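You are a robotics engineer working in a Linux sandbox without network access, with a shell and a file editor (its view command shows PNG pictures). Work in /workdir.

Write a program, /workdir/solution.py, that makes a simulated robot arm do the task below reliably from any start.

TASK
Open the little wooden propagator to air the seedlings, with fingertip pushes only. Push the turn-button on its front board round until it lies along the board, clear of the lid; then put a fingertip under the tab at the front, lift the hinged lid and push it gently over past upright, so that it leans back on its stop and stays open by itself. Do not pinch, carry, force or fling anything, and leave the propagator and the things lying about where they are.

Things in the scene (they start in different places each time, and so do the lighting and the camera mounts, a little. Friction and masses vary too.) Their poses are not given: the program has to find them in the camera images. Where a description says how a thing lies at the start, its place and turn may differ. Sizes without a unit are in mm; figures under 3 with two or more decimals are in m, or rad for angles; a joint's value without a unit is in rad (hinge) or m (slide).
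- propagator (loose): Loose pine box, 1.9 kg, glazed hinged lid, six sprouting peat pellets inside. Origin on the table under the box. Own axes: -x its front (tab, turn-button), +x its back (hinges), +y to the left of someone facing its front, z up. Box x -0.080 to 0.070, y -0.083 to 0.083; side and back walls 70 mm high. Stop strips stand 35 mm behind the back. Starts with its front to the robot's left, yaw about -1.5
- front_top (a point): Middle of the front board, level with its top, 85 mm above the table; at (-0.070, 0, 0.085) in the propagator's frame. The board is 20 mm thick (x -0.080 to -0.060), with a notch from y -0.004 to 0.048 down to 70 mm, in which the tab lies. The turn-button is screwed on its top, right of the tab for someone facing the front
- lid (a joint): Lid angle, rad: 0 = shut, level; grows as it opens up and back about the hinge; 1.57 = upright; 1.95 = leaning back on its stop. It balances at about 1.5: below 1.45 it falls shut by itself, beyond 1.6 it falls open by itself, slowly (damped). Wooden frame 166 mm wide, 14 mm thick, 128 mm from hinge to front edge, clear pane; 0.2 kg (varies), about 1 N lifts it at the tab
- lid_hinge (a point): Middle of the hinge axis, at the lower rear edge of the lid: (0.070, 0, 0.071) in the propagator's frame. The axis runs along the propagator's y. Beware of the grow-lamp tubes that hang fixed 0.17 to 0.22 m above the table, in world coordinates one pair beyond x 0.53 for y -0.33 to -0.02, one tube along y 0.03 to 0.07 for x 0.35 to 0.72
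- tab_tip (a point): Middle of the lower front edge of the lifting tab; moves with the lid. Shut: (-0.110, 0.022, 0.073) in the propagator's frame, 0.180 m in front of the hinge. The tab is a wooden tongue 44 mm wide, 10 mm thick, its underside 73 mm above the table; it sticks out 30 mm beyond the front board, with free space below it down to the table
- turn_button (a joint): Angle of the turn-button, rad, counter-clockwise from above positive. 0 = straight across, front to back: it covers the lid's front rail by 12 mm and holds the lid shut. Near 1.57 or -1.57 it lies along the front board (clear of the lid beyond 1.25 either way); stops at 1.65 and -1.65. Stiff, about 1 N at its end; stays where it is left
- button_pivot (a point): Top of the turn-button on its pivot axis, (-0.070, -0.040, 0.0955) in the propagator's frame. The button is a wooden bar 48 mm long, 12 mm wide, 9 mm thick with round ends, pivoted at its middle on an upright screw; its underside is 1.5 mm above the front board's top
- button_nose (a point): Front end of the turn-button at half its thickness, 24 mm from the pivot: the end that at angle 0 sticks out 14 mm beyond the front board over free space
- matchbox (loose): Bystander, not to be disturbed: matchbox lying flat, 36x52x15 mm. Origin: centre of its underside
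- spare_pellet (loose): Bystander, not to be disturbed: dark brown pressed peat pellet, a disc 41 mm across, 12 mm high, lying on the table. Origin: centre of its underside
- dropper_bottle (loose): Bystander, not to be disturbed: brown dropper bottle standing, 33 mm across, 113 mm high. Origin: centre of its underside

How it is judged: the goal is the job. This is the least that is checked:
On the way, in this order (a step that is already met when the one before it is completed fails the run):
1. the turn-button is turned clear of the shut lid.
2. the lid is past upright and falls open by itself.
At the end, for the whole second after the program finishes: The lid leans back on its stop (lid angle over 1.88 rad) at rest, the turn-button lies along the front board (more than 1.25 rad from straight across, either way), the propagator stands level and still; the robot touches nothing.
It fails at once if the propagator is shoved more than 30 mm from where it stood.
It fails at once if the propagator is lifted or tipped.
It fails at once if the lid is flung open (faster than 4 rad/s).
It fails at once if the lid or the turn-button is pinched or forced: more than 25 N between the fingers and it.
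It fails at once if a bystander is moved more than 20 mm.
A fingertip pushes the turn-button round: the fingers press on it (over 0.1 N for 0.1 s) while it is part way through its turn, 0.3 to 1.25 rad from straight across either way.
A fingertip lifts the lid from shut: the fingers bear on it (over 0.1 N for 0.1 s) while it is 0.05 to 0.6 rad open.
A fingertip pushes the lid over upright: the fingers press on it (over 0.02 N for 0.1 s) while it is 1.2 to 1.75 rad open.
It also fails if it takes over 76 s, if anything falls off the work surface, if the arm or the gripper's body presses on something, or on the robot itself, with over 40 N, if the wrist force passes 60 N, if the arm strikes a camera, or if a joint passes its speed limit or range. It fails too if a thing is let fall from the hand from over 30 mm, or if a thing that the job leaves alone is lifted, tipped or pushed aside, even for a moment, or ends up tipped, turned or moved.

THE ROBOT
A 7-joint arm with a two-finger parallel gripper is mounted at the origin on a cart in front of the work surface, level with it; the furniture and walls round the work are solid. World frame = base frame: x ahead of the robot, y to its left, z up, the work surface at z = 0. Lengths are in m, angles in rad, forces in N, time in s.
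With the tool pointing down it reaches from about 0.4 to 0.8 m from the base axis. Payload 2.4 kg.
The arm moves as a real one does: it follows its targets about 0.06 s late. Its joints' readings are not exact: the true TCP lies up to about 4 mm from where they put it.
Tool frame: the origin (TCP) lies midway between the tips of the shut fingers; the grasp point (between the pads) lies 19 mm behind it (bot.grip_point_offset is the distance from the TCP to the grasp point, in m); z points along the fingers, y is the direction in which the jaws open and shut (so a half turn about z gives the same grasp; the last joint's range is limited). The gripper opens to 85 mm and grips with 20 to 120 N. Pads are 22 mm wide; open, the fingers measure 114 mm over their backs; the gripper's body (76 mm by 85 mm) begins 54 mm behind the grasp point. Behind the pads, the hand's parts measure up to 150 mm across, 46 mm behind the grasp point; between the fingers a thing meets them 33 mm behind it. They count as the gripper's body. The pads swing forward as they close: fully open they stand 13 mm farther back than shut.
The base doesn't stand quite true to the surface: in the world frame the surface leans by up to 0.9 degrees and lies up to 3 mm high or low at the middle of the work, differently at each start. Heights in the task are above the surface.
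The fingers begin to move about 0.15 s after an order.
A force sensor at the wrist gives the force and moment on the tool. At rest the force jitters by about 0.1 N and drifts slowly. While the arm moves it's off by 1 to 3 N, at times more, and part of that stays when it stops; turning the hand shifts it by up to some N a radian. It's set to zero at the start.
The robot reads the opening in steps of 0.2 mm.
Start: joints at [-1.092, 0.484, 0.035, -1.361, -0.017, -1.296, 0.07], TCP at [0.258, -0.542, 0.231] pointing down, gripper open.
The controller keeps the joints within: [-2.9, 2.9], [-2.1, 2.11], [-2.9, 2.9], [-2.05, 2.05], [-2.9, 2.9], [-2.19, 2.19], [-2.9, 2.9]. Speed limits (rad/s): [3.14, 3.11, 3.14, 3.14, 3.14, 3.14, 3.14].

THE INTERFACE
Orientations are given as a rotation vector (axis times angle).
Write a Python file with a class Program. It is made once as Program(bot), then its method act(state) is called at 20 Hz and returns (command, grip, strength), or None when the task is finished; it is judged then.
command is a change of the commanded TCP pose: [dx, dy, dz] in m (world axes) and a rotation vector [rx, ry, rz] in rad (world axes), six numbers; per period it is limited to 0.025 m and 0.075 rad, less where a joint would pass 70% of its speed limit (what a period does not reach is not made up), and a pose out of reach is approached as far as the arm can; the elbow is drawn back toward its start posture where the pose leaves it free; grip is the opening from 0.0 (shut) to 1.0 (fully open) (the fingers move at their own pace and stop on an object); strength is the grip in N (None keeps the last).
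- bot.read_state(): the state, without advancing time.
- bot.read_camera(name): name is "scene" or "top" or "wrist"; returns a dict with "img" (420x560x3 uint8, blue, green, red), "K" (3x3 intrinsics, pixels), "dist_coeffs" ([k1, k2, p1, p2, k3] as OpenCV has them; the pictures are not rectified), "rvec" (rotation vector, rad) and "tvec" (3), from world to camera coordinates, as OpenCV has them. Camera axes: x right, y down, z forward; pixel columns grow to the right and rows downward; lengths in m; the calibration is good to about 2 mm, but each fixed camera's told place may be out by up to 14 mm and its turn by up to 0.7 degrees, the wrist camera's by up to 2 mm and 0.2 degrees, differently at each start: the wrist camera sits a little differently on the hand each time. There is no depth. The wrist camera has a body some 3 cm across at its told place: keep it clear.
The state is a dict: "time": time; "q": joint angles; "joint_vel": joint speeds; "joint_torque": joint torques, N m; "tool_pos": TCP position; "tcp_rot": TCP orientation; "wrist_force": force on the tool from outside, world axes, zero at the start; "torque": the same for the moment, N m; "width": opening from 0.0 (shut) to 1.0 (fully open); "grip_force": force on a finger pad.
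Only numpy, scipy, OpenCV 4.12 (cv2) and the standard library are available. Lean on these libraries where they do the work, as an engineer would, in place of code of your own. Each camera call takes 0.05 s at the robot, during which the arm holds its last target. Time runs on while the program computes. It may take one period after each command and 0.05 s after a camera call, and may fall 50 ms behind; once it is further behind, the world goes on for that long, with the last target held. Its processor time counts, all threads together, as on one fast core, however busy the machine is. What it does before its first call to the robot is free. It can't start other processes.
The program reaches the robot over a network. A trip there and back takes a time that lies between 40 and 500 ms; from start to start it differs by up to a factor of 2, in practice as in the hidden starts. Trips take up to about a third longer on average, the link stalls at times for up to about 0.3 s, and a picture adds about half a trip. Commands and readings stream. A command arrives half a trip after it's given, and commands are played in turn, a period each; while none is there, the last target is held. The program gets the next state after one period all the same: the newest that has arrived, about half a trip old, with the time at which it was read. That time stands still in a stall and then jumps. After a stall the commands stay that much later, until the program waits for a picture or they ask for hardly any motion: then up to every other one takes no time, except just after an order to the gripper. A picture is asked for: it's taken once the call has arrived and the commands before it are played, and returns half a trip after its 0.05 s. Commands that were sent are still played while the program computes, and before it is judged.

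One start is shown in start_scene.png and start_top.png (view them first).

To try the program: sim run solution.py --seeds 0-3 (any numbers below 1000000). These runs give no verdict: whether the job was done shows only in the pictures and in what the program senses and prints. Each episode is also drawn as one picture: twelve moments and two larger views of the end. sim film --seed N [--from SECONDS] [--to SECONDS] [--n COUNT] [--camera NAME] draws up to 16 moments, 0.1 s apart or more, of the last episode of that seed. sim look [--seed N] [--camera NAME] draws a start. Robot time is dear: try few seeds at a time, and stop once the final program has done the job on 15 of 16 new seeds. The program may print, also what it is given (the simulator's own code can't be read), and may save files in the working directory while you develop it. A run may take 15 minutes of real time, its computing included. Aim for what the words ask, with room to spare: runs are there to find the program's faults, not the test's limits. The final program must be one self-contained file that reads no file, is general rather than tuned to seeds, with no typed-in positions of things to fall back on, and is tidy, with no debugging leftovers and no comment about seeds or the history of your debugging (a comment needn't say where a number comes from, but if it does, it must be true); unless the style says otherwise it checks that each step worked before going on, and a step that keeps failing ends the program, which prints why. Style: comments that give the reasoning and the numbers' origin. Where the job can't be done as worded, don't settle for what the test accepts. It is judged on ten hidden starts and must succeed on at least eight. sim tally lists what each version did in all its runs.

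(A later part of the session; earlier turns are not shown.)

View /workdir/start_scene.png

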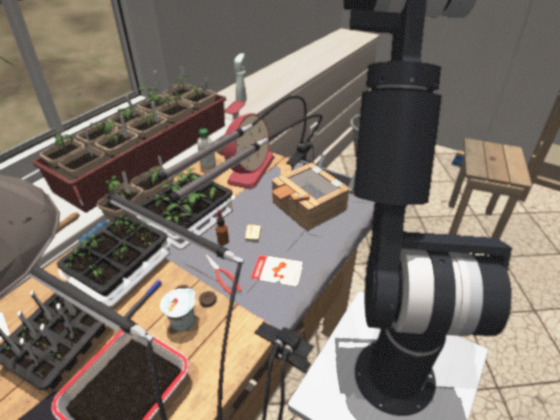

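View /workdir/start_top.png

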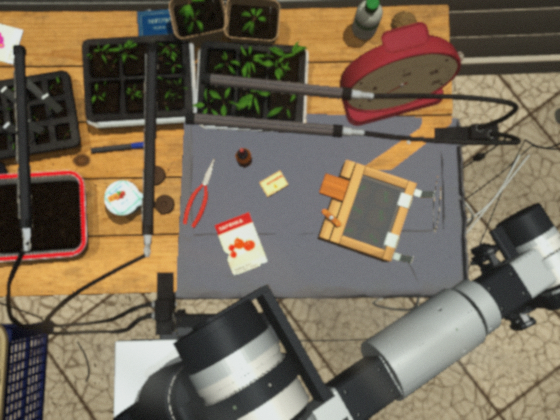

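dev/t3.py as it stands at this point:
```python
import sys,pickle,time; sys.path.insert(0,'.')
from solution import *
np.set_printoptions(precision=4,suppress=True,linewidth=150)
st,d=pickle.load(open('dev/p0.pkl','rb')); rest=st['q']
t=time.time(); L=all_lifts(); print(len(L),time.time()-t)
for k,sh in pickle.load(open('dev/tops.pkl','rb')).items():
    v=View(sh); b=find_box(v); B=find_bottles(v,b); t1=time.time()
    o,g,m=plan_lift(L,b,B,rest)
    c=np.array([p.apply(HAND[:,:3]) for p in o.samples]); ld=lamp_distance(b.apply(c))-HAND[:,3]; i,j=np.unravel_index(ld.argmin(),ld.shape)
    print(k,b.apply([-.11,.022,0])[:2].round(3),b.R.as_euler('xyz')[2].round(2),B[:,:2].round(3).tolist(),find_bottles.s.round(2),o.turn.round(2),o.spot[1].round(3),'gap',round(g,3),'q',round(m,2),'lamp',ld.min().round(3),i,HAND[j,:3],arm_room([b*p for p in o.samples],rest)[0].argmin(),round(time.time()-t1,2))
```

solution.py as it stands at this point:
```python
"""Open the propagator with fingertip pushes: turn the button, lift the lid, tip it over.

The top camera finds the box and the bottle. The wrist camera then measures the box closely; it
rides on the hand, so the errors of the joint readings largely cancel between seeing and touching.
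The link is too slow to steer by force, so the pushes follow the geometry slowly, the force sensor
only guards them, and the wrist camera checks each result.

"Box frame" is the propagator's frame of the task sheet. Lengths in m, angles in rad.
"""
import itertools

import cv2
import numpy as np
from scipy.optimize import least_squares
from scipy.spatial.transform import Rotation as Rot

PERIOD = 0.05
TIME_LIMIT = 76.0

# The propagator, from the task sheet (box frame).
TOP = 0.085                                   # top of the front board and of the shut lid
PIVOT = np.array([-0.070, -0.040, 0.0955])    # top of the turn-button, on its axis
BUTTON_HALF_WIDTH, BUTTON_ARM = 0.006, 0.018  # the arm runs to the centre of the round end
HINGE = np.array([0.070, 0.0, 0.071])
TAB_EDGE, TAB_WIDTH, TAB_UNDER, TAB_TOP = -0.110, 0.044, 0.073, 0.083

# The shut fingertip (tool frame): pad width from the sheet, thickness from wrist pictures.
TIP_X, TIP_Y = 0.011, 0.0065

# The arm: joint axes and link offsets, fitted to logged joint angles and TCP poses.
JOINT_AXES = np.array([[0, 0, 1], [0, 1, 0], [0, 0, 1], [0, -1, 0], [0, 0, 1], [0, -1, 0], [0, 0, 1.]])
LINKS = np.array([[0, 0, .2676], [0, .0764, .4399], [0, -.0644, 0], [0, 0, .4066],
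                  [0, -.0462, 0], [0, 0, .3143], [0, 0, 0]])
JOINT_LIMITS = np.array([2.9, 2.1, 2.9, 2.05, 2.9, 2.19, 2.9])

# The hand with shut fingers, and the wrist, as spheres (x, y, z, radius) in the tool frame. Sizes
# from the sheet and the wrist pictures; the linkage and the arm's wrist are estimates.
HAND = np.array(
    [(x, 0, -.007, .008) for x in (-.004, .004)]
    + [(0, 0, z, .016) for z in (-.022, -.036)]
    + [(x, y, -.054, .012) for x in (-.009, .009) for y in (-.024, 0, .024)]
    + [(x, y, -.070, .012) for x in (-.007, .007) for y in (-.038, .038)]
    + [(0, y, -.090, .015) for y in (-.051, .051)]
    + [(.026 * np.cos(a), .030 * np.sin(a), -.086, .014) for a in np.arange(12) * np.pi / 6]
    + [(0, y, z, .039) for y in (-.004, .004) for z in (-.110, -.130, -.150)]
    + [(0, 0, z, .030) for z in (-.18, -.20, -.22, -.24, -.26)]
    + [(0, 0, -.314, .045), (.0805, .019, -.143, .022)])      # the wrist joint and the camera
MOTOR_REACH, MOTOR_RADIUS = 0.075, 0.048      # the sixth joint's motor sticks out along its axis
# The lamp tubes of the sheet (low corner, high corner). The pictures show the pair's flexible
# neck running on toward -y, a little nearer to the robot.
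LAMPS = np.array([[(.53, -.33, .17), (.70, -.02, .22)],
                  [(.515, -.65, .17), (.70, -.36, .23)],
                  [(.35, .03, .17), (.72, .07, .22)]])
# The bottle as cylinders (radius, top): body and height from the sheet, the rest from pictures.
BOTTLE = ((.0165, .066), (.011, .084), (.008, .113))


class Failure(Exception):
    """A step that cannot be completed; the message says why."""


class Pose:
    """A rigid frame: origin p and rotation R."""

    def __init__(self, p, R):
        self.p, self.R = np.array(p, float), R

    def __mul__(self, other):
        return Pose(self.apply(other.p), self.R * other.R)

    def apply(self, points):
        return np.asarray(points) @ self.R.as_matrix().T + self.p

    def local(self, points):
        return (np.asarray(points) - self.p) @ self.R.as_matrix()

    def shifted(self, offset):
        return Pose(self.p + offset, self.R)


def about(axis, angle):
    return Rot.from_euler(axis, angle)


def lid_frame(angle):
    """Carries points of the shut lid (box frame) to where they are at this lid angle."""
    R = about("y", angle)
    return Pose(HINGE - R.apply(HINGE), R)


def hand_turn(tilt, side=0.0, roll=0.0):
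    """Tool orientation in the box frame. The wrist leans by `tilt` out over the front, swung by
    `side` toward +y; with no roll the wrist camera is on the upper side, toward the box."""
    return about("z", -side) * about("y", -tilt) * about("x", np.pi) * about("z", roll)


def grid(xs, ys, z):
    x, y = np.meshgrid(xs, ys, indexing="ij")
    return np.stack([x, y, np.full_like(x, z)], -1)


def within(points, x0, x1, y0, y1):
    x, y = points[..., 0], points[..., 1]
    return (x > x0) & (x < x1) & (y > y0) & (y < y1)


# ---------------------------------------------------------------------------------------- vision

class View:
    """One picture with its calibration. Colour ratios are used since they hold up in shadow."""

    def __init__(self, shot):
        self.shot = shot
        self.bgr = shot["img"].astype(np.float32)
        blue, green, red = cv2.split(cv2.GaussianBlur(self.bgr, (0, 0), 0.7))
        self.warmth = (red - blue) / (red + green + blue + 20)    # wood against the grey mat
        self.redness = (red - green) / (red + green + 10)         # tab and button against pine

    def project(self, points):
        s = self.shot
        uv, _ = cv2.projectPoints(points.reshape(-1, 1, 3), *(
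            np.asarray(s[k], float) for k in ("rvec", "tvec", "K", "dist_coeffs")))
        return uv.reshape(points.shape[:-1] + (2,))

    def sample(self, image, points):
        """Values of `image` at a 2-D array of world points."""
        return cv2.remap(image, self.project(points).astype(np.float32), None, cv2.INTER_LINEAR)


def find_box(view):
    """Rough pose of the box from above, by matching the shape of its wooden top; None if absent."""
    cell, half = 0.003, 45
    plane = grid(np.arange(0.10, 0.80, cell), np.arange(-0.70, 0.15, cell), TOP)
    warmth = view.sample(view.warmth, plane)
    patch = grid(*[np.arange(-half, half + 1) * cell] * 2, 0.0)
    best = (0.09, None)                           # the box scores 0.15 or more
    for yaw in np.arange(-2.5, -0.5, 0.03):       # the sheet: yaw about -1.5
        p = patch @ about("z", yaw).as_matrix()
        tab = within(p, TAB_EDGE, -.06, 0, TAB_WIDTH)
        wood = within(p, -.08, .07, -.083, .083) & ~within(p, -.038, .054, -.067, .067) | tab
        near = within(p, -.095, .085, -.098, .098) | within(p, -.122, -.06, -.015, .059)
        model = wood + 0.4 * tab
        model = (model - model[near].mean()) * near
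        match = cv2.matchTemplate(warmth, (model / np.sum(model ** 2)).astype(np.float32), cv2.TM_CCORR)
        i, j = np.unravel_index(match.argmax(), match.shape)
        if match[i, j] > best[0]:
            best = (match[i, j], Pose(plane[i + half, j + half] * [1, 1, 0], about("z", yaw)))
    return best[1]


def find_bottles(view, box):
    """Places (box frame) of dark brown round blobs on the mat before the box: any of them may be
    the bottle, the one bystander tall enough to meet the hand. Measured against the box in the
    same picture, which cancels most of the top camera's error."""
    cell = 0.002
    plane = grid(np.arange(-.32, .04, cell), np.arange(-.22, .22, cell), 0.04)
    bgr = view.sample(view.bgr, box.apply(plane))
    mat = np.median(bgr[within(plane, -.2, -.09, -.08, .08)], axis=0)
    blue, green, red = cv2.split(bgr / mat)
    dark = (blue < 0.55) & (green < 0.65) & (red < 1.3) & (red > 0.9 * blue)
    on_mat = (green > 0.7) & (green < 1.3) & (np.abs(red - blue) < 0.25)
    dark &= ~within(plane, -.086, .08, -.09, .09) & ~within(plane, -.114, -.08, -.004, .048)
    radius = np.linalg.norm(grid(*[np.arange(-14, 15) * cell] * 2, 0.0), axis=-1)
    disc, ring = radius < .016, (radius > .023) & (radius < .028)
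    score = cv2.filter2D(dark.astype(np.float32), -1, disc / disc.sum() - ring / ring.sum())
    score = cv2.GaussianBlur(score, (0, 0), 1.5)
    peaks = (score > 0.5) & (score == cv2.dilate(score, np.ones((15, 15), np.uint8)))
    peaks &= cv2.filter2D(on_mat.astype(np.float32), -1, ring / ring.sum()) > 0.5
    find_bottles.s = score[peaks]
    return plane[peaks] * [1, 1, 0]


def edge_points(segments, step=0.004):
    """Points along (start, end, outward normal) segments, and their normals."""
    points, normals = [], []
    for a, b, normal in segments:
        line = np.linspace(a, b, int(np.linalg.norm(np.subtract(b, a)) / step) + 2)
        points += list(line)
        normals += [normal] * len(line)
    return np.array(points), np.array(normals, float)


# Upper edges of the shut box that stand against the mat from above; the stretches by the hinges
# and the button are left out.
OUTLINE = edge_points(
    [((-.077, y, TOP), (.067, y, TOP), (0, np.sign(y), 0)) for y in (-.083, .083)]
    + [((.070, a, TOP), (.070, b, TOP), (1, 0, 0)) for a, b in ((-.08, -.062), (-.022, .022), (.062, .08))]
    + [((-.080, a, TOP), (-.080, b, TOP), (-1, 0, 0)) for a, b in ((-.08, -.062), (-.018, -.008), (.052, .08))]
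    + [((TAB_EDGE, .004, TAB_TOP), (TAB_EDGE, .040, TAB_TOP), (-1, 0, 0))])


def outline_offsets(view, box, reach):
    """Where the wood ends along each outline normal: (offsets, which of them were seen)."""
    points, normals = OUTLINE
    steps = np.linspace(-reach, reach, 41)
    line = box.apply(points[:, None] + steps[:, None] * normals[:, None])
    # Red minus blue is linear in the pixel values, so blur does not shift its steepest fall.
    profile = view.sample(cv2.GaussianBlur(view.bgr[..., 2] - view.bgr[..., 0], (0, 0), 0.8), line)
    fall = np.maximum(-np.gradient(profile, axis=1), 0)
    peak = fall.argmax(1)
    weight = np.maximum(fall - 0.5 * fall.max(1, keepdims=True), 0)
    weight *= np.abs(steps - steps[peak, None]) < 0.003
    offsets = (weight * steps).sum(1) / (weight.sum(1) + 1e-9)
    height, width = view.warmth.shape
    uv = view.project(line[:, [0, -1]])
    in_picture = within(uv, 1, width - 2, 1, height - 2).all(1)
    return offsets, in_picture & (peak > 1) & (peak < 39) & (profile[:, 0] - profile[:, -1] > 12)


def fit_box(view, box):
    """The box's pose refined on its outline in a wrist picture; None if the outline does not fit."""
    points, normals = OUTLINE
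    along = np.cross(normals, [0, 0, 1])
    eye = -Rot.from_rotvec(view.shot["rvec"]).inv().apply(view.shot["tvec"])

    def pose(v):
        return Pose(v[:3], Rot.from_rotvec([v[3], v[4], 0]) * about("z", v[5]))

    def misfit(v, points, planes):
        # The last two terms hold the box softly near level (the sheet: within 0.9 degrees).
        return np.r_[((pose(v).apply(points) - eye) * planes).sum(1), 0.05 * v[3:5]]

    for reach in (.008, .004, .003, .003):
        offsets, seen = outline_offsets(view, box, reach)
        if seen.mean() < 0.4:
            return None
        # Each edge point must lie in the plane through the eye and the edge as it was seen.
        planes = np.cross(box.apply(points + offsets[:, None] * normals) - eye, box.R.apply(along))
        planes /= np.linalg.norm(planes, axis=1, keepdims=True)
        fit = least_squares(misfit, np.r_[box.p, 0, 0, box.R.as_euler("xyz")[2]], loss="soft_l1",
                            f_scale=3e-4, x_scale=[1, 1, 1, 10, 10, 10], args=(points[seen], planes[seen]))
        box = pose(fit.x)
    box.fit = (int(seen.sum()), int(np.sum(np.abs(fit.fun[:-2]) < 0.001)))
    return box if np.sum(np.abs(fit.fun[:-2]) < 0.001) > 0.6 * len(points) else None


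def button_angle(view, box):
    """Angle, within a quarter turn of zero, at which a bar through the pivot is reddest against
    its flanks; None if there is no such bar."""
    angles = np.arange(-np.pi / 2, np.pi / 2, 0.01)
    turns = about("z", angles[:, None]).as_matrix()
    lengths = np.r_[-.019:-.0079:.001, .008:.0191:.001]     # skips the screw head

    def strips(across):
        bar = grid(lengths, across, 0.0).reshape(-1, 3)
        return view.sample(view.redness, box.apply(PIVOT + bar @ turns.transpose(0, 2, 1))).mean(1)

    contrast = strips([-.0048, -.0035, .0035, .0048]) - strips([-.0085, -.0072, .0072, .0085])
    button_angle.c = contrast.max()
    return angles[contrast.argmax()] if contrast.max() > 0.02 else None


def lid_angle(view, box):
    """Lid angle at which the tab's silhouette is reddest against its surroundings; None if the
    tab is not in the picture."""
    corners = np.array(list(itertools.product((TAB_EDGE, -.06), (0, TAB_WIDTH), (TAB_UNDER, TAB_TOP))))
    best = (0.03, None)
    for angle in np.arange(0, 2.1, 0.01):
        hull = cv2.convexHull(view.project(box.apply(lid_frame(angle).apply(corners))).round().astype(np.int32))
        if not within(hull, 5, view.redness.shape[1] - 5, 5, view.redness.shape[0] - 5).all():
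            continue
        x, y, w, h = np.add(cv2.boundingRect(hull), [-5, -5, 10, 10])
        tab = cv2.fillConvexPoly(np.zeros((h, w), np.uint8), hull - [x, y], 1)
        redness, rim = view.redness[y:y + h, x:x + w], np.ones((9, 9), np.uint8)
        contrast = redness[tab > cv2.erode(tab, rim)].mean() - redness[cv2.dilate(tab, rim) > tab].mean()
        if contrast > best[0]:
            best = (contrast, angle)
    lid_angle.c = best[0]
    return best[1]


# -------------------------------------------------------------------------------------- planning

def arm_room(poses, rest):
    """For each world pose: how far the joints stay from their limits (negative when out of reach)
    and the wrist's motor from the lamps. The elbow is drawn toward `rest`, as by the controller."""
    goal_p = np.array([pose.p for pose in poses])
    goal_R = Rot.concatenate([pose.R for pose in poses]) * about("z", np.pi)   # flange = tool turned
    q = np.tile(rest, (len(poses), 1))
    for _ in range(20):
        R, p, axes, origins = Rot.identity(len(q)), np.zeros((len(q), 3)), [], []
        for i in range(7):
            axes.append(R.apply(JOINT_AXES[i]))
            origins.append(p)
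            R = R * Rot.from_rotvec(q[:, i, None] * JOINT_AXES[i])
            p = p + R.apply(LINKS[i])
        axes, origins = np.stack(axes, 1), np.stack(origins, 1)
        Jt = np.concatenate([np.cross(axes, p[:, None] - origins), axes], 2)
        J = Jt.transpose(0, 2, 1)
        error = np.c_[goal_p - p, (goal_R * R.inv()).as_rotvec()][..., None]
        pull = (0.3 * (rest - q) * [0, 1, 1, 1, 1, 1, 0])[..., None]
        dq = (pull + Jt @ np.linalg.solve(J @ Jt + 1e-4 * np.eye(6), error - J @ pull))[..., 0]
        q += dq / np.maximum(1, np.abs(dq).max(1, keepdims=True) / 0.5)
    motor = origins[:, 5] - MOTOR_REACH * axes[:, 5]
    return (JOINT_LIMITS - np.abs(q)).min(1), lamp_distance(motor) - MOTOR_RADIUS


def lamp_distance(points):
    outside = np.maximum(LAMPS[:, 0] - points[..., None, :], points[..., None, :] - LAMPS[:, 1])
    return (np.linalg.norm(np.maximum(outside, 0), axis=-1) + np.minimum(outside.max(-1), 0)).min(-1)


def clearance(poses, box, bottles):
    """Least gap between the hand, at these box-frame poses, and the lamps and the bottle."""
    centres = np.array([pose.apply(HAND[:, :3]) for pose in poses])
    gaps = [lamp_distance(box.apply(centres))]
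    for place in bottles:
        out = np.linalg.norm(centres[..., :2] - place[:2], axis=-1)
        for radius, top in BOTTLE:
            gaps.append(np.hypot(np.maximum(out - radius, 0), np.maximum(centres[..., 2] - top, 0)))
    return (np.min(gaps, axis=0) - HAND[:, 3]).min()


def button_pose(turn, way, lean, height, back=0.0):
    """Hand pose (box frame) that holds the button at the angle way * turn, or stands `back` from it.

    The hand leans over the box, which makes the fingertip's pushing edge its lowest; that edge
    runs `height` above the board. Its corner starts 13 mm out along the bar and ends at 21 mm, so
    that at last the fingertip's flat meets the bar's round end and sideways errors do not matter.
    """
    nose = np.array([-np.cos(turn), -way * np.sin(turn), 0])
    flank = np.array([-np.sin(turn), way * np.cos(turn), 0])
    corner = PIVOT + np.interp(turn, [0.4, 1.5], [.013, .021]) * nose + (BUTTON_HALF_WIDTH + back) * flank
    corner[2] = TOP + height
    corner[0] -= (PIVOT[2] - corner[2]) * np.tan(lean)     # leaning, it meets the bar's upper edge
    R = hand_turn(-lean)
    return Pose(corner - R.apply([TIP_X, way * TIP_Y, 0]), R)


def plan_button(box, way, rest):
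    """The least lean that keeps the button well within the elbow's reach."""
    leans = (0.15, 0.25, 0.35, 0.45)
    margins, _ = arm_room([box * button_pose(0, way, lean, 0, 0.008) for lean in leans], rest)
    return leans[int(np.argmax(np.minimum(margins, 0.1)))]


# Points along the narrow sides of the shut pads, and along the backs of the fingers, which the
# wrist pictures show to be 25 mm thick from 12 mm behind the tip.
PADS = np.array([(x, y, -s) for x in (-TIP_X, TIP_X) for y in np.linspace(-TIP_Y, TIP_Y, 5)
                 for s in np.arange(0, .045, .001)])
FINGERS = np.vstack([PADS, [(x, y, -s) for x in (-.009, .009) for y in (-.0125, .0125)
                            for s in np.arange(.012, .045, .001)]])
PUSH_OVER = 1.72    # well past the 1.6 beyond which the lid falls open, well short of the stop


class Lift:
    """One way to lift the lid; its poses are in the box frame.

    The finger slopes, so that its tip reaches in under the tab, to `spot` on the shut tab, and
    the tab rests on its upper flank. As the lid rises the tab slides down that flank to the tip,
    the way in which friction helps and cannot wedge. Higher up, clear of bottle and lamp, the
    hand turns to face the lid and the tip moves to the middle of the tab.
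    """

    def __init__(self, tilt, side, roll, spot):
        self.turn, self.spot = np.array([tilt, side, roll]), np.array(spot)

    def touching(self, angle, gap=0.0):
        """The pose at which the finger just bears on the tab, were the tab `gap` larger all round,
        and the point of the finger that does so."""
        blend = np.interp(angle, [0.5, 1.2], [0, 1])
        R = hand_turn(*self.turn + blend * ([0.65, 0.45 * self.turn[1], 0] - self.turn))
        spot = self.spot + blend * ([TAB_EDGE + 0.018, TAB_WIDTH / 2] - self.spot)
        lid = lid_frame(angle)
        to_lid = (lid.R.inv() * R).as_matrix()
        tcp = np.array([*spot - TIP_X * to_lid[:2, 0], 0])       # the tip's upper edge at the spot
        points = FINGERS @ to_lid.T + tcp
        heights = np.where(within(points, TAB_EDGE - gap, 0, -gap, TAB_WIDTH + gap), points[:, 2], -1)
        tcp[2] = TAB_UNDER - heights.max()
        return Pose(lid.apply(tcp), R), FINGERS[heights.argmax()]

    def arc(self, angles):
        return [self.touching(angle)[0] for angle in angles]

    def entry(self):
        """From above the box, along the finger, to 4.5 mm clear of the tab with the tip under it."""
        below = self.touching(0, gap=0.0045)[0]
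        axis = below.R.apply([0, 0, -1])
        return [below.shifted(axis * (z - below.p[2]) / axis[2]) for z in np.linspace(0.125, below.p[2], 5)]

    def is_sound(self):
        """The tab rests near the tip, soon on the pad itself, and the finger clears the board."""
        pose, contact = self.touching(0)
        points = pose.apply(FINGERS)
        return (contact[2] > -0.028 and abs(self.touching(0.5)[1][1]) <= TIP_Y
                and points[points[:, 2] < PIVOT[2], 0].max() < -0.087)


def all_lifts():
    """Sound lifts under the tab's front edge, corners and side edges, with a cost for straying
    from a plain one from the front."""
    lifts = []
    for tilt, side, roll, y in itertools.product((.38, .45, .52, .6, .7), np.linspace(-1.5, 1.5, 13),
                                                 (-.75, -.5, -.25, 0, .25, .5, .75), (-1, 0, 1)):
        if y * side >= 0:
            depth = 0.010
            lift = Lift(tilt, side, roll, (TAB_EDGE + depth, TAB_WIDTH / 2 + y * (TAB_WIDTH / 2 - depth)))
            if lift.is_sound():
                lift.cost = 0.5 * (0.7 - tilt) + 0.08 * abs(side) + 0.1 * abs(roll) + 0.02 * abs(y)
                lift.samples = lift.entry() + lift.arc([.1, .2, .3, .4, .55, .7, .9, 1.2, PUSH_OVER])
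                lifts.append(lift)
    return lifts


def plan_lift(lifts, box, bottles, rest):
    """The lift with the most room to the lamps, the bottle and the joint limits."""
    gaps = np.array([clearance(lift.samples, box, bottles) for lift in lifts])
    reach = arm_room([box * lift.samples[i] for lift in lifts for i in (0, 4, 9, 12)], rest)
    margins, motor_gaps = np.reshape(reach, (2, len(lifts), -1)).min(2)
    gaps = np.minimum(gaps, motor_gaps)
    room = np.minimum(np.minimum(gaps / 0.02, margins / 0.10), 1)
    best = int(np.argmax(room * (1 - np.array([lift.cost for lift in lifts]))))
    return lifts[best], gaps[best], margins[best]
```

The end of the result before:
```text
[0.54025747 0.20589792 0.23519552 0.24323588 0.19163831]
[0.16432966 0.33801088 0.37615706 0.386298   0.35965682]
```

```bash
cd /workdir; sed -i 's/\[.40,-.42,.8\]/[.39,-.36,.8]/' dev/probe3.py; sim run dev/probe3.py --seeds 22; cat > dev/t6.py <<'E'
import sys,pickle; sys.path.insert(0,'.')
from solution import *
out=[]
for k,(n,sh,st) in enumerate(pickle.load(open('dev/p3.pkl','rb'))):
    v=View(sh); P=Pose(st['tool_pos'],Rot.from_rotvec(st['tcp_rot']))
    g=grid(np.arange(-.1,.1,.00025),np.arange(.04,-.34,-.00025),0)
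    g=g[...,[2,0,1]] if k==0 else g[...,[0,2,1]]
    im=(255*(v.sample(v.bgr,P.apply(g))/255)**.5).astype(np.uint8)
    for a in range(0,800,80): cv2.line(im,(0,a),(1600,a),(0,200,0),1)
    for a in range(0,1520,80): cv2.line(im,(a,0),(a,800),(0,200,0),1)
    out.append(im)
cv2.imwrite('m.png',np.vstack(out))
E
python3 dev/t6.py
```

View /workdir/m.png

```text
seed 22: ran (8.67 s, 0.06 s of it while the program computed)
  peaks (forces smoothed over 0.04 s; joint_speed as a share of its limit): {'wrist_N': 0.81, 'joint_speed': 0.29}
seed 22 drawn, picture: /workdir/pics/film_4_22.png
1 run
```

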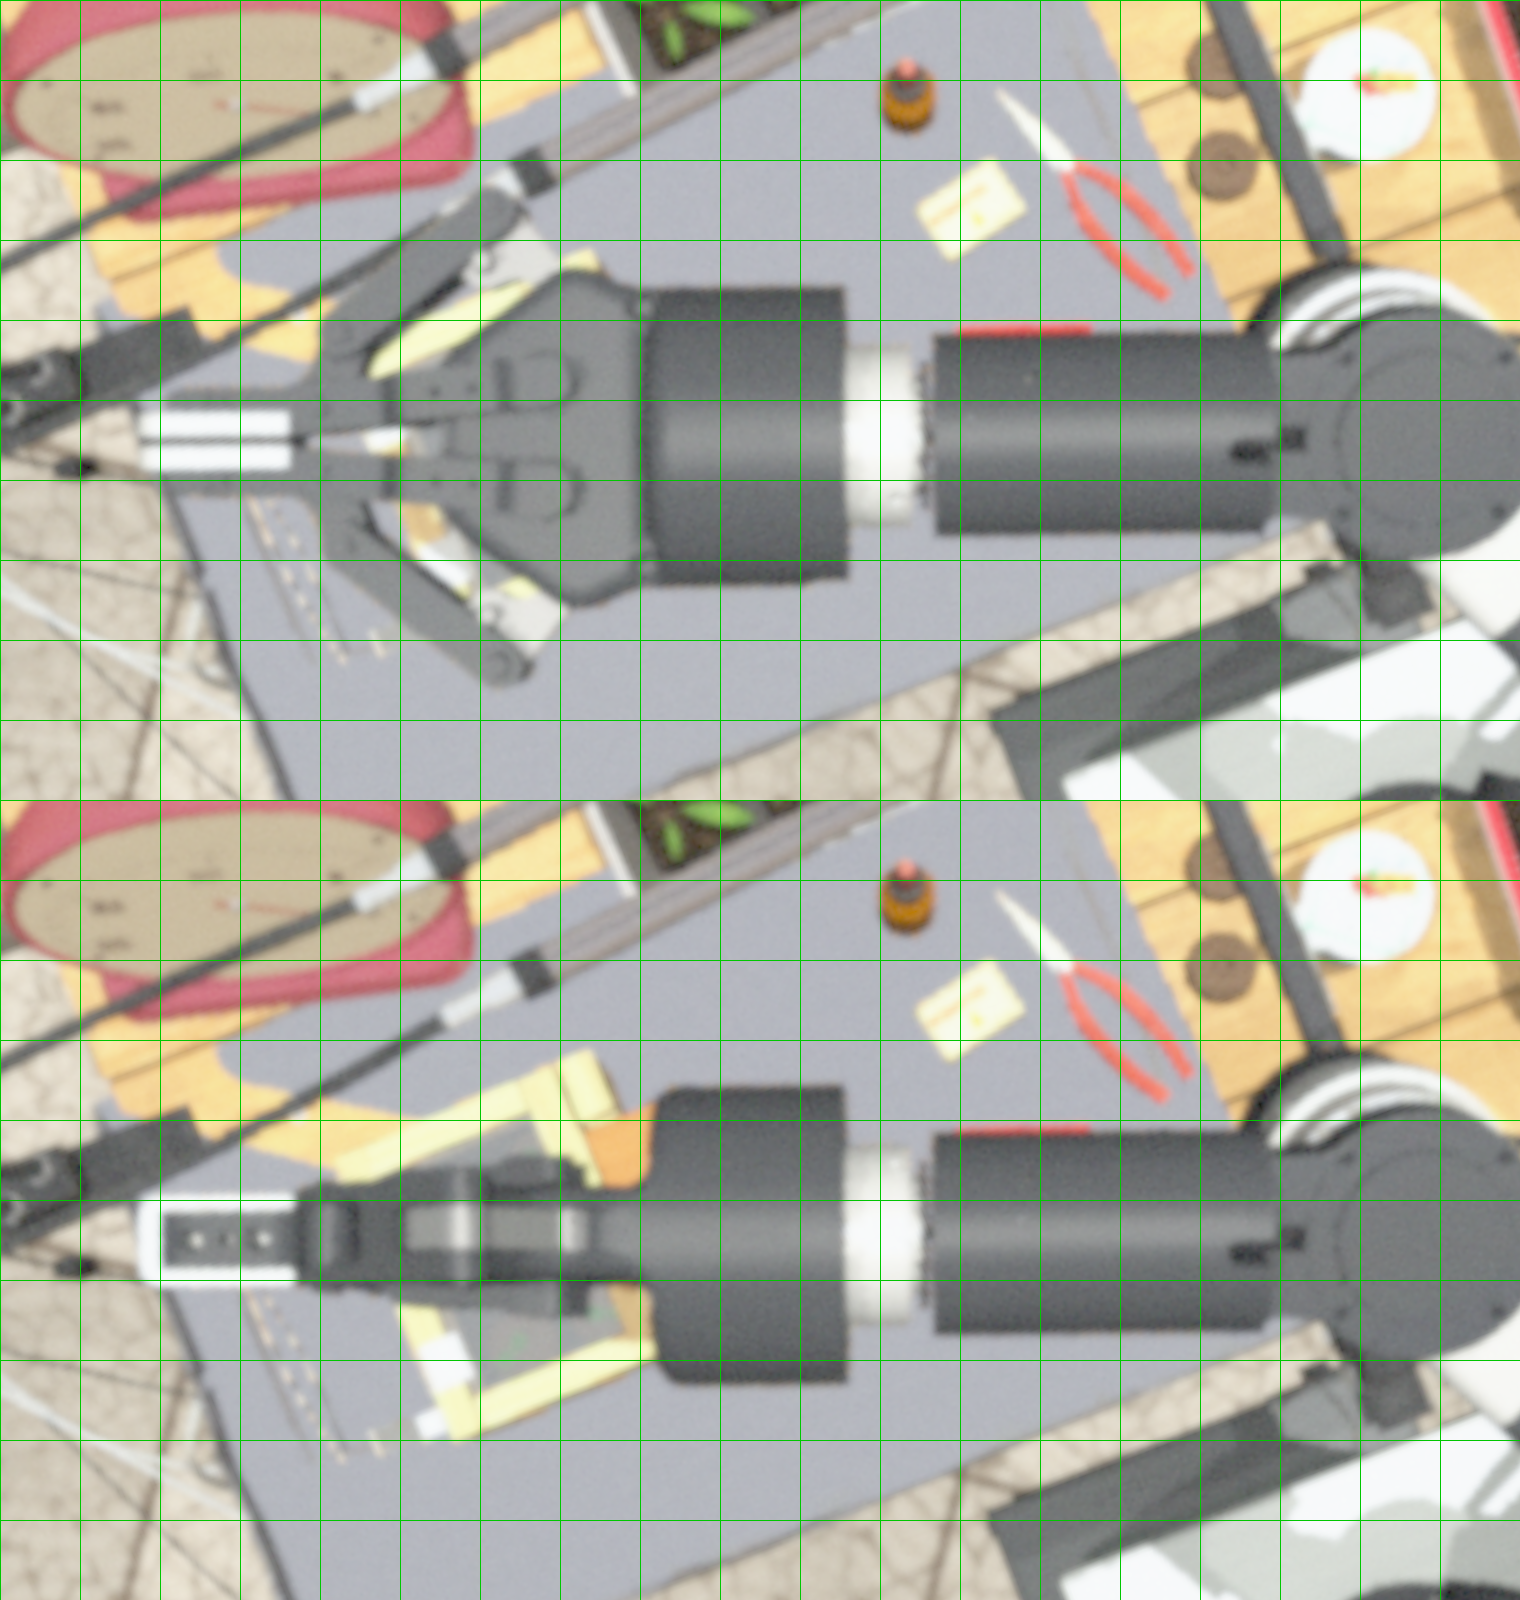

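```bash
cd /workdir; python3 - <<'E'
s=open('solution.py').read()
def rep(a,b):
    global s
    assert s.count(a)==1,a
    s=s.replace(a,b)
def cut(a,b,new):
    global s
    i=s.index(a); j=s.index(b,i) if b else len(s)
    s=s[:i]+new+s[j:]
cut('# The shut fingertip','# The arm:','''# Half sizes of the shut fingertip (tool frame): width from the sheet, thickness from pictures.
TIP_X, TIP_Y = 0.011, 0.007

''')
cut('# The hand with shut fingers','# The bottle as','''# The shut hand and the wrist as spheres (x, y, z, radius) in the tool frame, from silhouettes
# under the top camera. The last sphere is the wrist camera.
HAND = np.array(
    [(0, side * y, z, radius) for side in (-1, 1) for y, z, radius in (
        (.003, -.010, .012), (.009, -.023, .012), (.015, -.036, .013), (.021, -.050, .014),
        (.038, -.066, .012), (.047, -.079, .012), (.055, -.091, .011),
        (.008, -.070, .020), (.014, -.092, .023), (.014, -.113, .030))]
    + [(0, 0, z, .040) for z in (-.140, -.162)]
    + [(0, 0, z, .027) for z in (-.19, -.21, -.23, -.25, -.27)]
    + [(0, 0, -.310, .038), (.0805, .019, -.143, .022)])
MOTOR_REACH, MOTOR_RADIUS = 0.075, 0.048      # the sixth joint's motor sticks out along its axis

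# The fixed lamps as capsules (end, end, radius). The pair of tubes and the flexible neck of the
# nearer one were triangulated from pictures and agree with the sheet; the last is the sheet's.
LAMPS = (((.539, -.31, .198), (.564, -.02, .185), .013),
         ((.605, -.32, .212), (.640, -.04, .200), .020),
         ((.538, -.31, .198), (.510, -.56, .199), .008),
         ((.350, .050, .195), (.720, .050, .195), .025))
''')
cut('def hand_turn','def grid','''def hand_turn(tilt, side=0.0, swing=0.0):
    """Tool orientation in the box frame. The wrist leans by `tilt` out over the front and by
    `swing` toward +y, in the plane of the pads' narrow sides; `side` then carries the whole round
    toward +y. The wrist camera is on the upper side, toward the box."""
    return about("z", -side) * about("y", -tilt) * about("x", np.pi - swing)


''')
rep('''    peaks = (score > 0.5) &''','''    peaks = (score > 0.55) &''')
rep('''    find_bottles.s = score[peaks]
''','''    peaks &= cv2.filter2D(red - 1.5 * blue, -1, disc / disc.sum()) > 0      # brown, not black
    find_bottles.s = score[peaks]
''')
cut('def lamp_distance','def clearance','''def lamp_distance(points):
    gaps = []
    for a, b, radius in LAMPS:
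        axis, offset = np.subtract(b, a), points - a
        along = np.clip(offset @ axis / (axis @ axis), 0, 1)
        gaps.append(np.linalg.norm(offset - along[..., None] * axis, axis=-1) - radius)
    return np.min(gaps, axis=0)


def block_distance(points, low, high):
    return np.linalg.norm(points - np.clip(points, low, high), axis=-1)


''')
cut('# Points along the narrow sides','PUSH_OVER =','''# Points along the narrow sides of the shut pads, then along the edges of the fingers' backs, taken
# as running straight from behind the tip to the knuckle.
FINGERS = np.vstack(
    [np.linspace((x, y, 0), (x, y, -.038), 39) for x in (-TIP_X, TIP_X) for y in np.linspace(-TIP_Y, TIP_Y, 5)]
    + [np.linspace((.007 * x, .0135 * y, -.006), (.0135 * x, .032 * y, -.047), 42)
       for x in (-1, 1) for y in (-1, 1)])
''')
cut('class Lift:',None,'''class Lift:
    """One way to lift the lid; its poses are in the box frame.

    The finger slopes, so that its tip reaches in under the tab, to `spot` on the shut tab, and
    the tab rests on its upper flank. As the lid rises the tab slides down that flank to the tip,
    the way in which friction helps and cannot wedge. Higher up, clear of the bottle, the hand
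    turns to face the lid and the tip moves to the middle of the tab.
    """

    def __init__(self, tilt, side, swing, spot):
        self.turn, self.spot = np.array([tilt, side, swing]), np.array(spot)
        self.last_turn = np.array([0.6, 0.4 * side, 0.4 * swing])

    def touching(self, angle, gap=0.0):
        """The pose at which the finger just bears on the tab, were the tab `gap` larger all round,
        and the point of the finger that does so."""
        blend = np.interp(angle, [0.5, 1.2], [0, 1])
        R = hand_turn(*self.turn + blend * (self.last_turn - self.turn))
        spot = self.spot + blend * ([TAB_EDGE + 0.018, TAB_WIDTH / 2] - self.spot)
        lid = lid_frame(angle)
        to_lid = (lid.R.inv() * R).as_matrix()
        tcp = np.array([*spot - TIP_X * to_lid[:2, 0], 0])       # the tip's upper edge at the spot
        points = FINGERS @ to_lid.T + tcp
        heights = np.where(within(points, TAB_EDGE - gap, 0, -gap, TAB_WIDTH + gap), points[:, 2], -1)
        tcp[2] = TAB_UNDER - heights.max()
        return Pose(lid.apply(tcp), R), FINGERS[heights.argmax()]

    def arc(self, angles):
        return [self.touching(angle)[0] for angle in angles]

    def entry(self):
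        """From above the box, along the finger, until the tip is under the tab, 4 mm clear of it."""
        below = self.touching(0, gap=0.004)[0]
        axis = below.R.apply([0, 0, -1])
        return [below.shifted(axis * (z - below.p[2]) / axis[2]) for z in np.linspace(0.115, below.p[2], 5)]

    def is_sound(self):
        """The tab rests on the pad itself, and the hand clears the box and the turned button."""
        for angle in (0, 0.3, 1.3):
            contact = self.touching(angle)[1]
            if contact[2] < -0.028 or abs(contact[1]) > TIP_Y:
                return False
        centres = np.array([pose.apply(HAND[:, :3]) for pose in self.entry()])
        gaps = np.minimum(block_distance(centres, (-.08, -.083, 0), (.07, .083, TOP)),
                          block_distance(centres, (-.078, -.064, 0), (-.062, -.016, PIVOT[2])))
        return (gaps - HAND[:, 3]).min() > 0.005


def all_lifts():
    """Sound lifts under the tab's front edge, corners and side edges, the tip 10 mm in, each with a
    cost for straying from a plain, well-sloped one from the front."""
    x, inset = TAB_EDGE + 0.010, 0.010
    places = [(side, (x, y)) for side in (-.12, 0, .12) for y in (inset, TAB_WIDTH / 2, TAB_WIDTH - inset)]
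    for side in (.4, .6, .8, 1.0, 1.2, 1.45, 1.57):
        # At a corner the spot lies on the finger's line through that corner.
        dx, dy = 0.014 * np.cos(side), 0.014 * np.sin(side)
        dx, dy = (0.010, inset) if side > 1.3 else (dx, dy)
        places += [(-side, (TAB_EDGE + dx, dy)), (side, (TAB_EDGE + dx, TAB_WIDTH - dy))]
    lifts = []
    for (side, spot), tilt, swing in itertools.product(places, (.38, .45, .52, .6, .7), np.arange(-4, 5) * 0.12):
        lift = Lift(tilt, side, swing, spot)
        if lift.is_sound():
            lift.cost = 0.6 * (0.7 - tilt) + 0.1 * abs(side) + 0.1 * abs(swing) + abs(spot[1] - TAB_WIDTH / 2)
            lift.samples = lift.entry() + lift.arc([.1, .2, .3, .4, .55, .7, .9, 1.2, PUSH_OVER])
            lifts.append(lift)
    return lifts


def plan_lift(lifts, box, bottles, rest):
    """The cheapest lift with ample room (20 mm to the lamps and the bottle, 0.1 rad to the joint
    limits) or else the one nearest to that; returned with its gap and its joint margin."""
    gaps = np.array([clearance(lift.samples, box, bottles) for lift in lifts])
    reach = arm_room([box * lift.samples[i] for lift in lifts for i in (0, 4, 9, 12)], rest)
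    margins, motor_gaps = np.reshape(reach, (2, len(lifts), -1)).min(2)
    gaps = np.minimum(gaps, motor_gaps)
    room = np.minimum(np.minimum(gaps / 0.02, margins / 0.10), 1)
    best = int(np.argmax(room - np.abs(room) * [lift.cost for lift in lifts]))
    return lifts[best], gaps[best], margins[best]
''')
open('solution.py','w').write(s)
E
python3 dev/t3.py
```

```text
553 1.8639109134674072
1 [ 0.441 -0.187] -1.66 [[-0.126, 0.086]] [0.91] [ 0.52 -0.12  0.12] 0.01 gap 0.016 q 0.07 lamp 0.032 0 [ 0.    -0.055 -0.091] 4 0.85
2 [ 0.465 -0.265] -1.66 [[-0.286, 0.076]] [0.91] [ 0.6  -0.4   0.24] 0.005 gap 0.022 q 0.09 lamp 0.022 8 [ 0.    -0.055 -0.091] 2 0.84
3 [ 0.4   -0.256] -1.21 [[-0.22, 0.2]] [0.75] [0.52 0.12 0.36] 0.022 gap 0.028 q 0.11 lamp 0.035 0 [ 0.    -0.055 -0.091] 4 0.85
4 [ 0.422 -0.219] -1.3 [[-0.208, 0.17], [-0.094, 0.218]] [0.9  0.58] [0.45 0.   0.24] 0.034 gap 0.024 q 0.11 lamp 0.024 0 [ 0.    -0.055 -0.091] 4 0.9
5 [ 0.404 -0.273] -1.6 [[-0.28, 0.154]] [0.9] [0.7  0.12 0.12] 0.022 gap 0.02 q 0.11 lamp 0.031 0 [ 0.    -0.055 -0.091] 4 0.98
6 [ 0.368 -0.255] -1.33 [[-0.194, 0.218]] [0.88] [0.6  0.4  0.24] 0.039 gap 0.029 q 0.14 lamp 0.029 0 [ 0.    -0.055 -0.091] 12 1.73
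10 [ 0.438 -0.222] -1.9 [[-0.24, 0.052], [-0.04, 0.218]] [0.92 0.7 ] [0.52 0.   0.  ] 0.01 gap 0.021 q 0.13 lamp 0.021 0 [ 0.    -0.055 -0.091] 4 1.77
11 [ 0.453 -0.235] -1.81 [[-0.154, 0.052], [0.016, 0.218]] [0.9  0.55] [ 0.38 -1.    0.36] 0.012 gap 0.012 q 0.04 lamp 0.037 4 [ 0.0805  0.019  -0.143 ] 2 0.9
12 [ 0.398 -0.241] -1.54 [[-0.238, 0.156], [0.008, 0.218]] [0.92 0.58] [0.6  0.12 0.24] 0.022 gap 0.021 q 0.15 lamp 0.027 0 [ 0.    -0.055 -0.091] 4 0.89
13 [ 0.452 -0.286] -1.54 [] [] [0.6  0.12 0.  ] 0.01 gap 0.02 q 0.09 lamp 0.02 8 [ 0.    -0.055 -0.091] 1 0.82
14 [ 0.421 -0.253] -1.21 [[-0.292, 0.048], [-0.286, 0.0], [-0.202, 0.158], [0.038, 0.168]] [0.75 0.65 0.92 0.68] [0.52 0.   0.36] 0.022 gap 0.024 q 0.11 lamp 0.027 13 [ 0.    -0.003 -0.01 ] 4 0.99
15 [ 0.519 -0.305] -1.99 [[-0.278, -0.04]] [0.88] [ 0.6  -1.2   0.24] 0.013 gap 0.002 q -0.01 lamp 0.002 8 [ 0.    -0.055 -0.091] 0 0.87
16 [ 0.437 -0.225] -1.3 [[-0.2, 0.118]] [0.9] [0.52 0.   0.24] 0.022 gap 0.02 q 0.1 lamp 0.024 8 [ 0.    -0.055 -0.091] 4 0.87
17 [ 0.427 -0.265] -1.21 [[-0.236, 0.192]] [0.91] [0.52 0.   0.36] 0.022 gap 0.022 q 0.13 lamp 0.022 13 [ 0.    -0.003 -0.01 ] 4 0.88
18 [ 0.394 -0.261] -1.48 [[-0.272, 0.184]] [0.91] [0.6  0.   0.36] 0.022 gap 0.024 q 0.15 lamp 0.031 0 [ 0.    -0.055 -0.091] 4 0.86
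19 [ 0.519 -0.275] -1.99 [[-0.248, -0.058]] [0.9] [ 0.6  -1.    0.12] 0.012 gap -0.002 q -0.02 lamp -0.002 8 [ 0.    -0.055 -0.091] 0 0.88
20 [ 0.449 -0.237] -1.63 [[-0.242, 0.066]] [0.89] [ 0.52 -0.12  0.12] 0.01 gap 0.022 q 0.1 lamp 0.022 0 [ 0.    -0.055 -0.091] 4 0.89
21 [ 0.425 -0.281] -1.57 [[-0.306, 0.132]] [0.72] [0.7  0.   0.24] 0.01 gap 0.021 q 0.15 lamp 0.022 0 [ 0.    -0.055 -0.091] 4 0.86
22 [ 0.455 -0.255] -1.6 [[-0.268, 0.098]] [0.9] [ 0.6  -0.12  0.12] 0.01 gap 0.02 q 0.1 lamp 0.02 0 [ 0.    -0.055 -0.091] 3 0.86
23 [ 0.477 -0.292] -2.02 [[-0.2, -0.008]] [0.9] [ 0.45 -0.12 -0.24] 0.01 gap 0.012 q 0.05 lamp 0.012 7 [ 0.    -0.055 -0.091] 0 0.86
24 [ 0.492 -0.27 ] -1.84 [[-0.148, -0.068]] [0.76] [ 0.52 -1.    0.36] 0.012 gap 0.012 q 0.06 lamp 0.012 4 [ 0.0805  0.019  -0.143 ] 0 0.85
25 [ 0.451 -0.258] -1.48 [[-0.272, 0.088]] [0.91] [0.52 0.   0.12] 0.01 gap 0.02 q 0.11 lamp 0.02 0 [ 0.    -0.055 -0.091] 3 0.93
26 [ 0.494 -0.295] -1.54 [[-0.302, 0.072]] [0.73] [ 0.52 -0.6   0.24] 0.008 gap 0.009 q 0.05 lamp 0.009 8 [ 0.    -0.055 -0.091] 0 0.93
27 [ 0.434 -0.288] -1.6 [[-0.302, 0.122]] [0.74] [0.7  0.12 0.  ] 0.022 gap 0.02 q 0.1 lamp 0.02 0 [ 0.    -0.055 -0.091] 2 0.87
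28 [ 0.454 -0.255] -1.48 [[-0.298, 0.218], [-0.272, 0.116]] [0.63 0.92] [0.6  0.   0.12] 0.01 gap 0.019 q 0.1 lamp 0.019 8 [ 0.    -0.055 -0.091] 3 0.89
29 [ 0.453 -0.201] -1.72 [[-0.32, -0.22], [-0.22, 0.076]] [0.6  0.92] [0.52 0.   0.  ] 0.01 gap 0.022 q 0.09 lamp 0.023 0 [ 0.    -0.055 -0.091] 4 1.36
30 [ 0.477 -0.284] -1.75 [[-0.152, -0.062]] [0.89] [ 0.45 -0.8   0.36] 0.01 gap 0.016 q 0.15 lamp 0.016 4 [ 0.0805  0.019  -0.143 ] 2 1.1
31 [ 0.452 -0.246] -1.3 [[-0.216, 0.124]] [0.91] [0.52 0.   0.24] 0.01 gap 0.018 q 0.12 lamp 0.018 8 [ 0.    -0.055 -0.091] 4 1.03
32 [ 0.391 -0.261] -1.48 [[-0.24, 0.156]] [0.89] [0.6  0.   0.36] 0.022 gap 0.024 q 0.14 lamp 0.034 0 [ 0.    -0.055 -0.091] 4 0.87
33 [ 0.507 -0.229] -1.81 [[-0.23, -0.006]] [0.88] [ 0.52 -1.    0.36] 0.012 gap 0.002 q 0.08 lamp 0.002 4 [ 0.0805  0.019  -0.143 ] 1 0.92
34 [ 0.439 -0.15 ] -1.48 [[-0.154, 0.112]] [0.89] [ 0.45 -0.12  0.24] 0.01 gap 0.014 q 0.09 lamp 0.031 0 [ 0.    -0.055 -0.091] 4 1.34
35 [ 0.413 -0.277] -1.54 [[-0.258, 0.13]] [0.9] [0.7  0.12 0.12] 0.022 gap 0.021 q 0.1 lamp 0.029 0 [ 0.    -0.055 -0.091] 5 0.91
36 [ 0.478 -0.279] -1.45 [[-0.2, 0.018]] [0.86] [ 0.45 -0.12  0.  ] 0.01 gap 0.011 q 0.05 lamp 0.013 7 [ 0.    -0.055 -0.091] 0 0.9
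37 [ 0.465 -0.257] -1.75 [[-0.286, 0.058]] [0.9] [ 0.45 -0.8   0.36] 0.01 gap 0.03 q 0.1 lamp 0.03 8 [ 0.    -0.055 -0.091] 2 0.92
38 [ 0.418 -0.235] -1.24 [[-0.168, 0.166]] [0.9] [0.52 0.12 0.24] 0.034 gap 0.022 q 0.11 lamp 0.023 0 [ 0.    -0.055 -0.091] 4 0.94
39 [ 0.388 -0.276] -1.45 [[-0.214, 0.082]] [0.86] [0.52 0.6  0.  ] 0.036 gap 0.021 q 0.17 lamp 0.024 0 [ 0.    -0.055 -0.091] 4 1.37
40 [ 0.471 -0.237] -1.78 [[-0.256, 0.054]] [0.91] [ 0.52 -0.4   0.12] 0.005 gap 0.02 q 0.09 lamp 0.02 8 [ 0.    -0.055 -0.091] 2 1.41
41 [ 0.349 -0.274] -1.24 [] [] [0.7  0.6  0.24] 0.036 gap 0.029 q 0.13 lamp 0.037 0 [ 0.    -0.055 -0.091] 12 0.85
42 [ 0.394 -0.259] -1.51 [[-0.236, 0.152]] [0.9] [0.6  0.   0.36] 0.022 gap 0.024 q 0.17 lamp 0.028 0 [ 0.    -0.055 -0.091] 4 1.54
43 [ 0.411 -0.247] -1.09 [[-0.176, 0.19]] [0.89] [0.45 0.12 0.36] 0.034 gap 0.021 q 0.13 lamp 0.021 13 [ 0.    -0.003 -0.01 ] 4 1.37
44 [ 0.446 -0.241] -1.54 [[-0.174, 0.008]] [0.88] [0.38 0.   0.12] 0.022 gap -0.0 q 0.17 lamp 0.007 0 [ 0.    -0.055 -0.091] 4 0.93
45 [ 0.447 -0.293] -1.75 [[0.006, 0.218]] [0.56] [ 0.6  -0.4   0.24] 0.005 gap 0.027 q 0.11 lamp 0.027 0 [ 0.    -0.055 -0.091] 2 1.6
46 [ 0.412 -0.267] -1.27 [[-0.24, 0.188]] [0.91] [0.6  0.12 0.36] 0.022 gap 0.021 q 0.16 lamp 0.021 0 [ 0.    -0.055 -0.091] 4 1.59
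47 [ 0.455 -0.288] -1.6 [[-0.31, 0.1]] [0.69] [ 0.6  -0.4   0.36] 0.005 gap 0.021 q 0.14 lamp 0.021 9 [ 0.    -0.055 -0.091] 3 1.6
48 [ 0.448 -0.219] -1.48 [[-0.212, 0.098]] [0.91] [ 0.52 -0.12  0.24] 0.01 gap 0.019 q 0.11 lamp 0.02 0 [ 0.    -0.055 -0.091] 4 1.09
49 [ 0.464 -0.262] -1.54 [[-0.286, 0.104], [-0.266, -0.046]] [0.9 0.6] [0.45 0.   0.  ] 0.01 gap 0.017 q 0.09 lamp 0.017 7 [ 0.    -0.055 -0.091] 1 0.86
```

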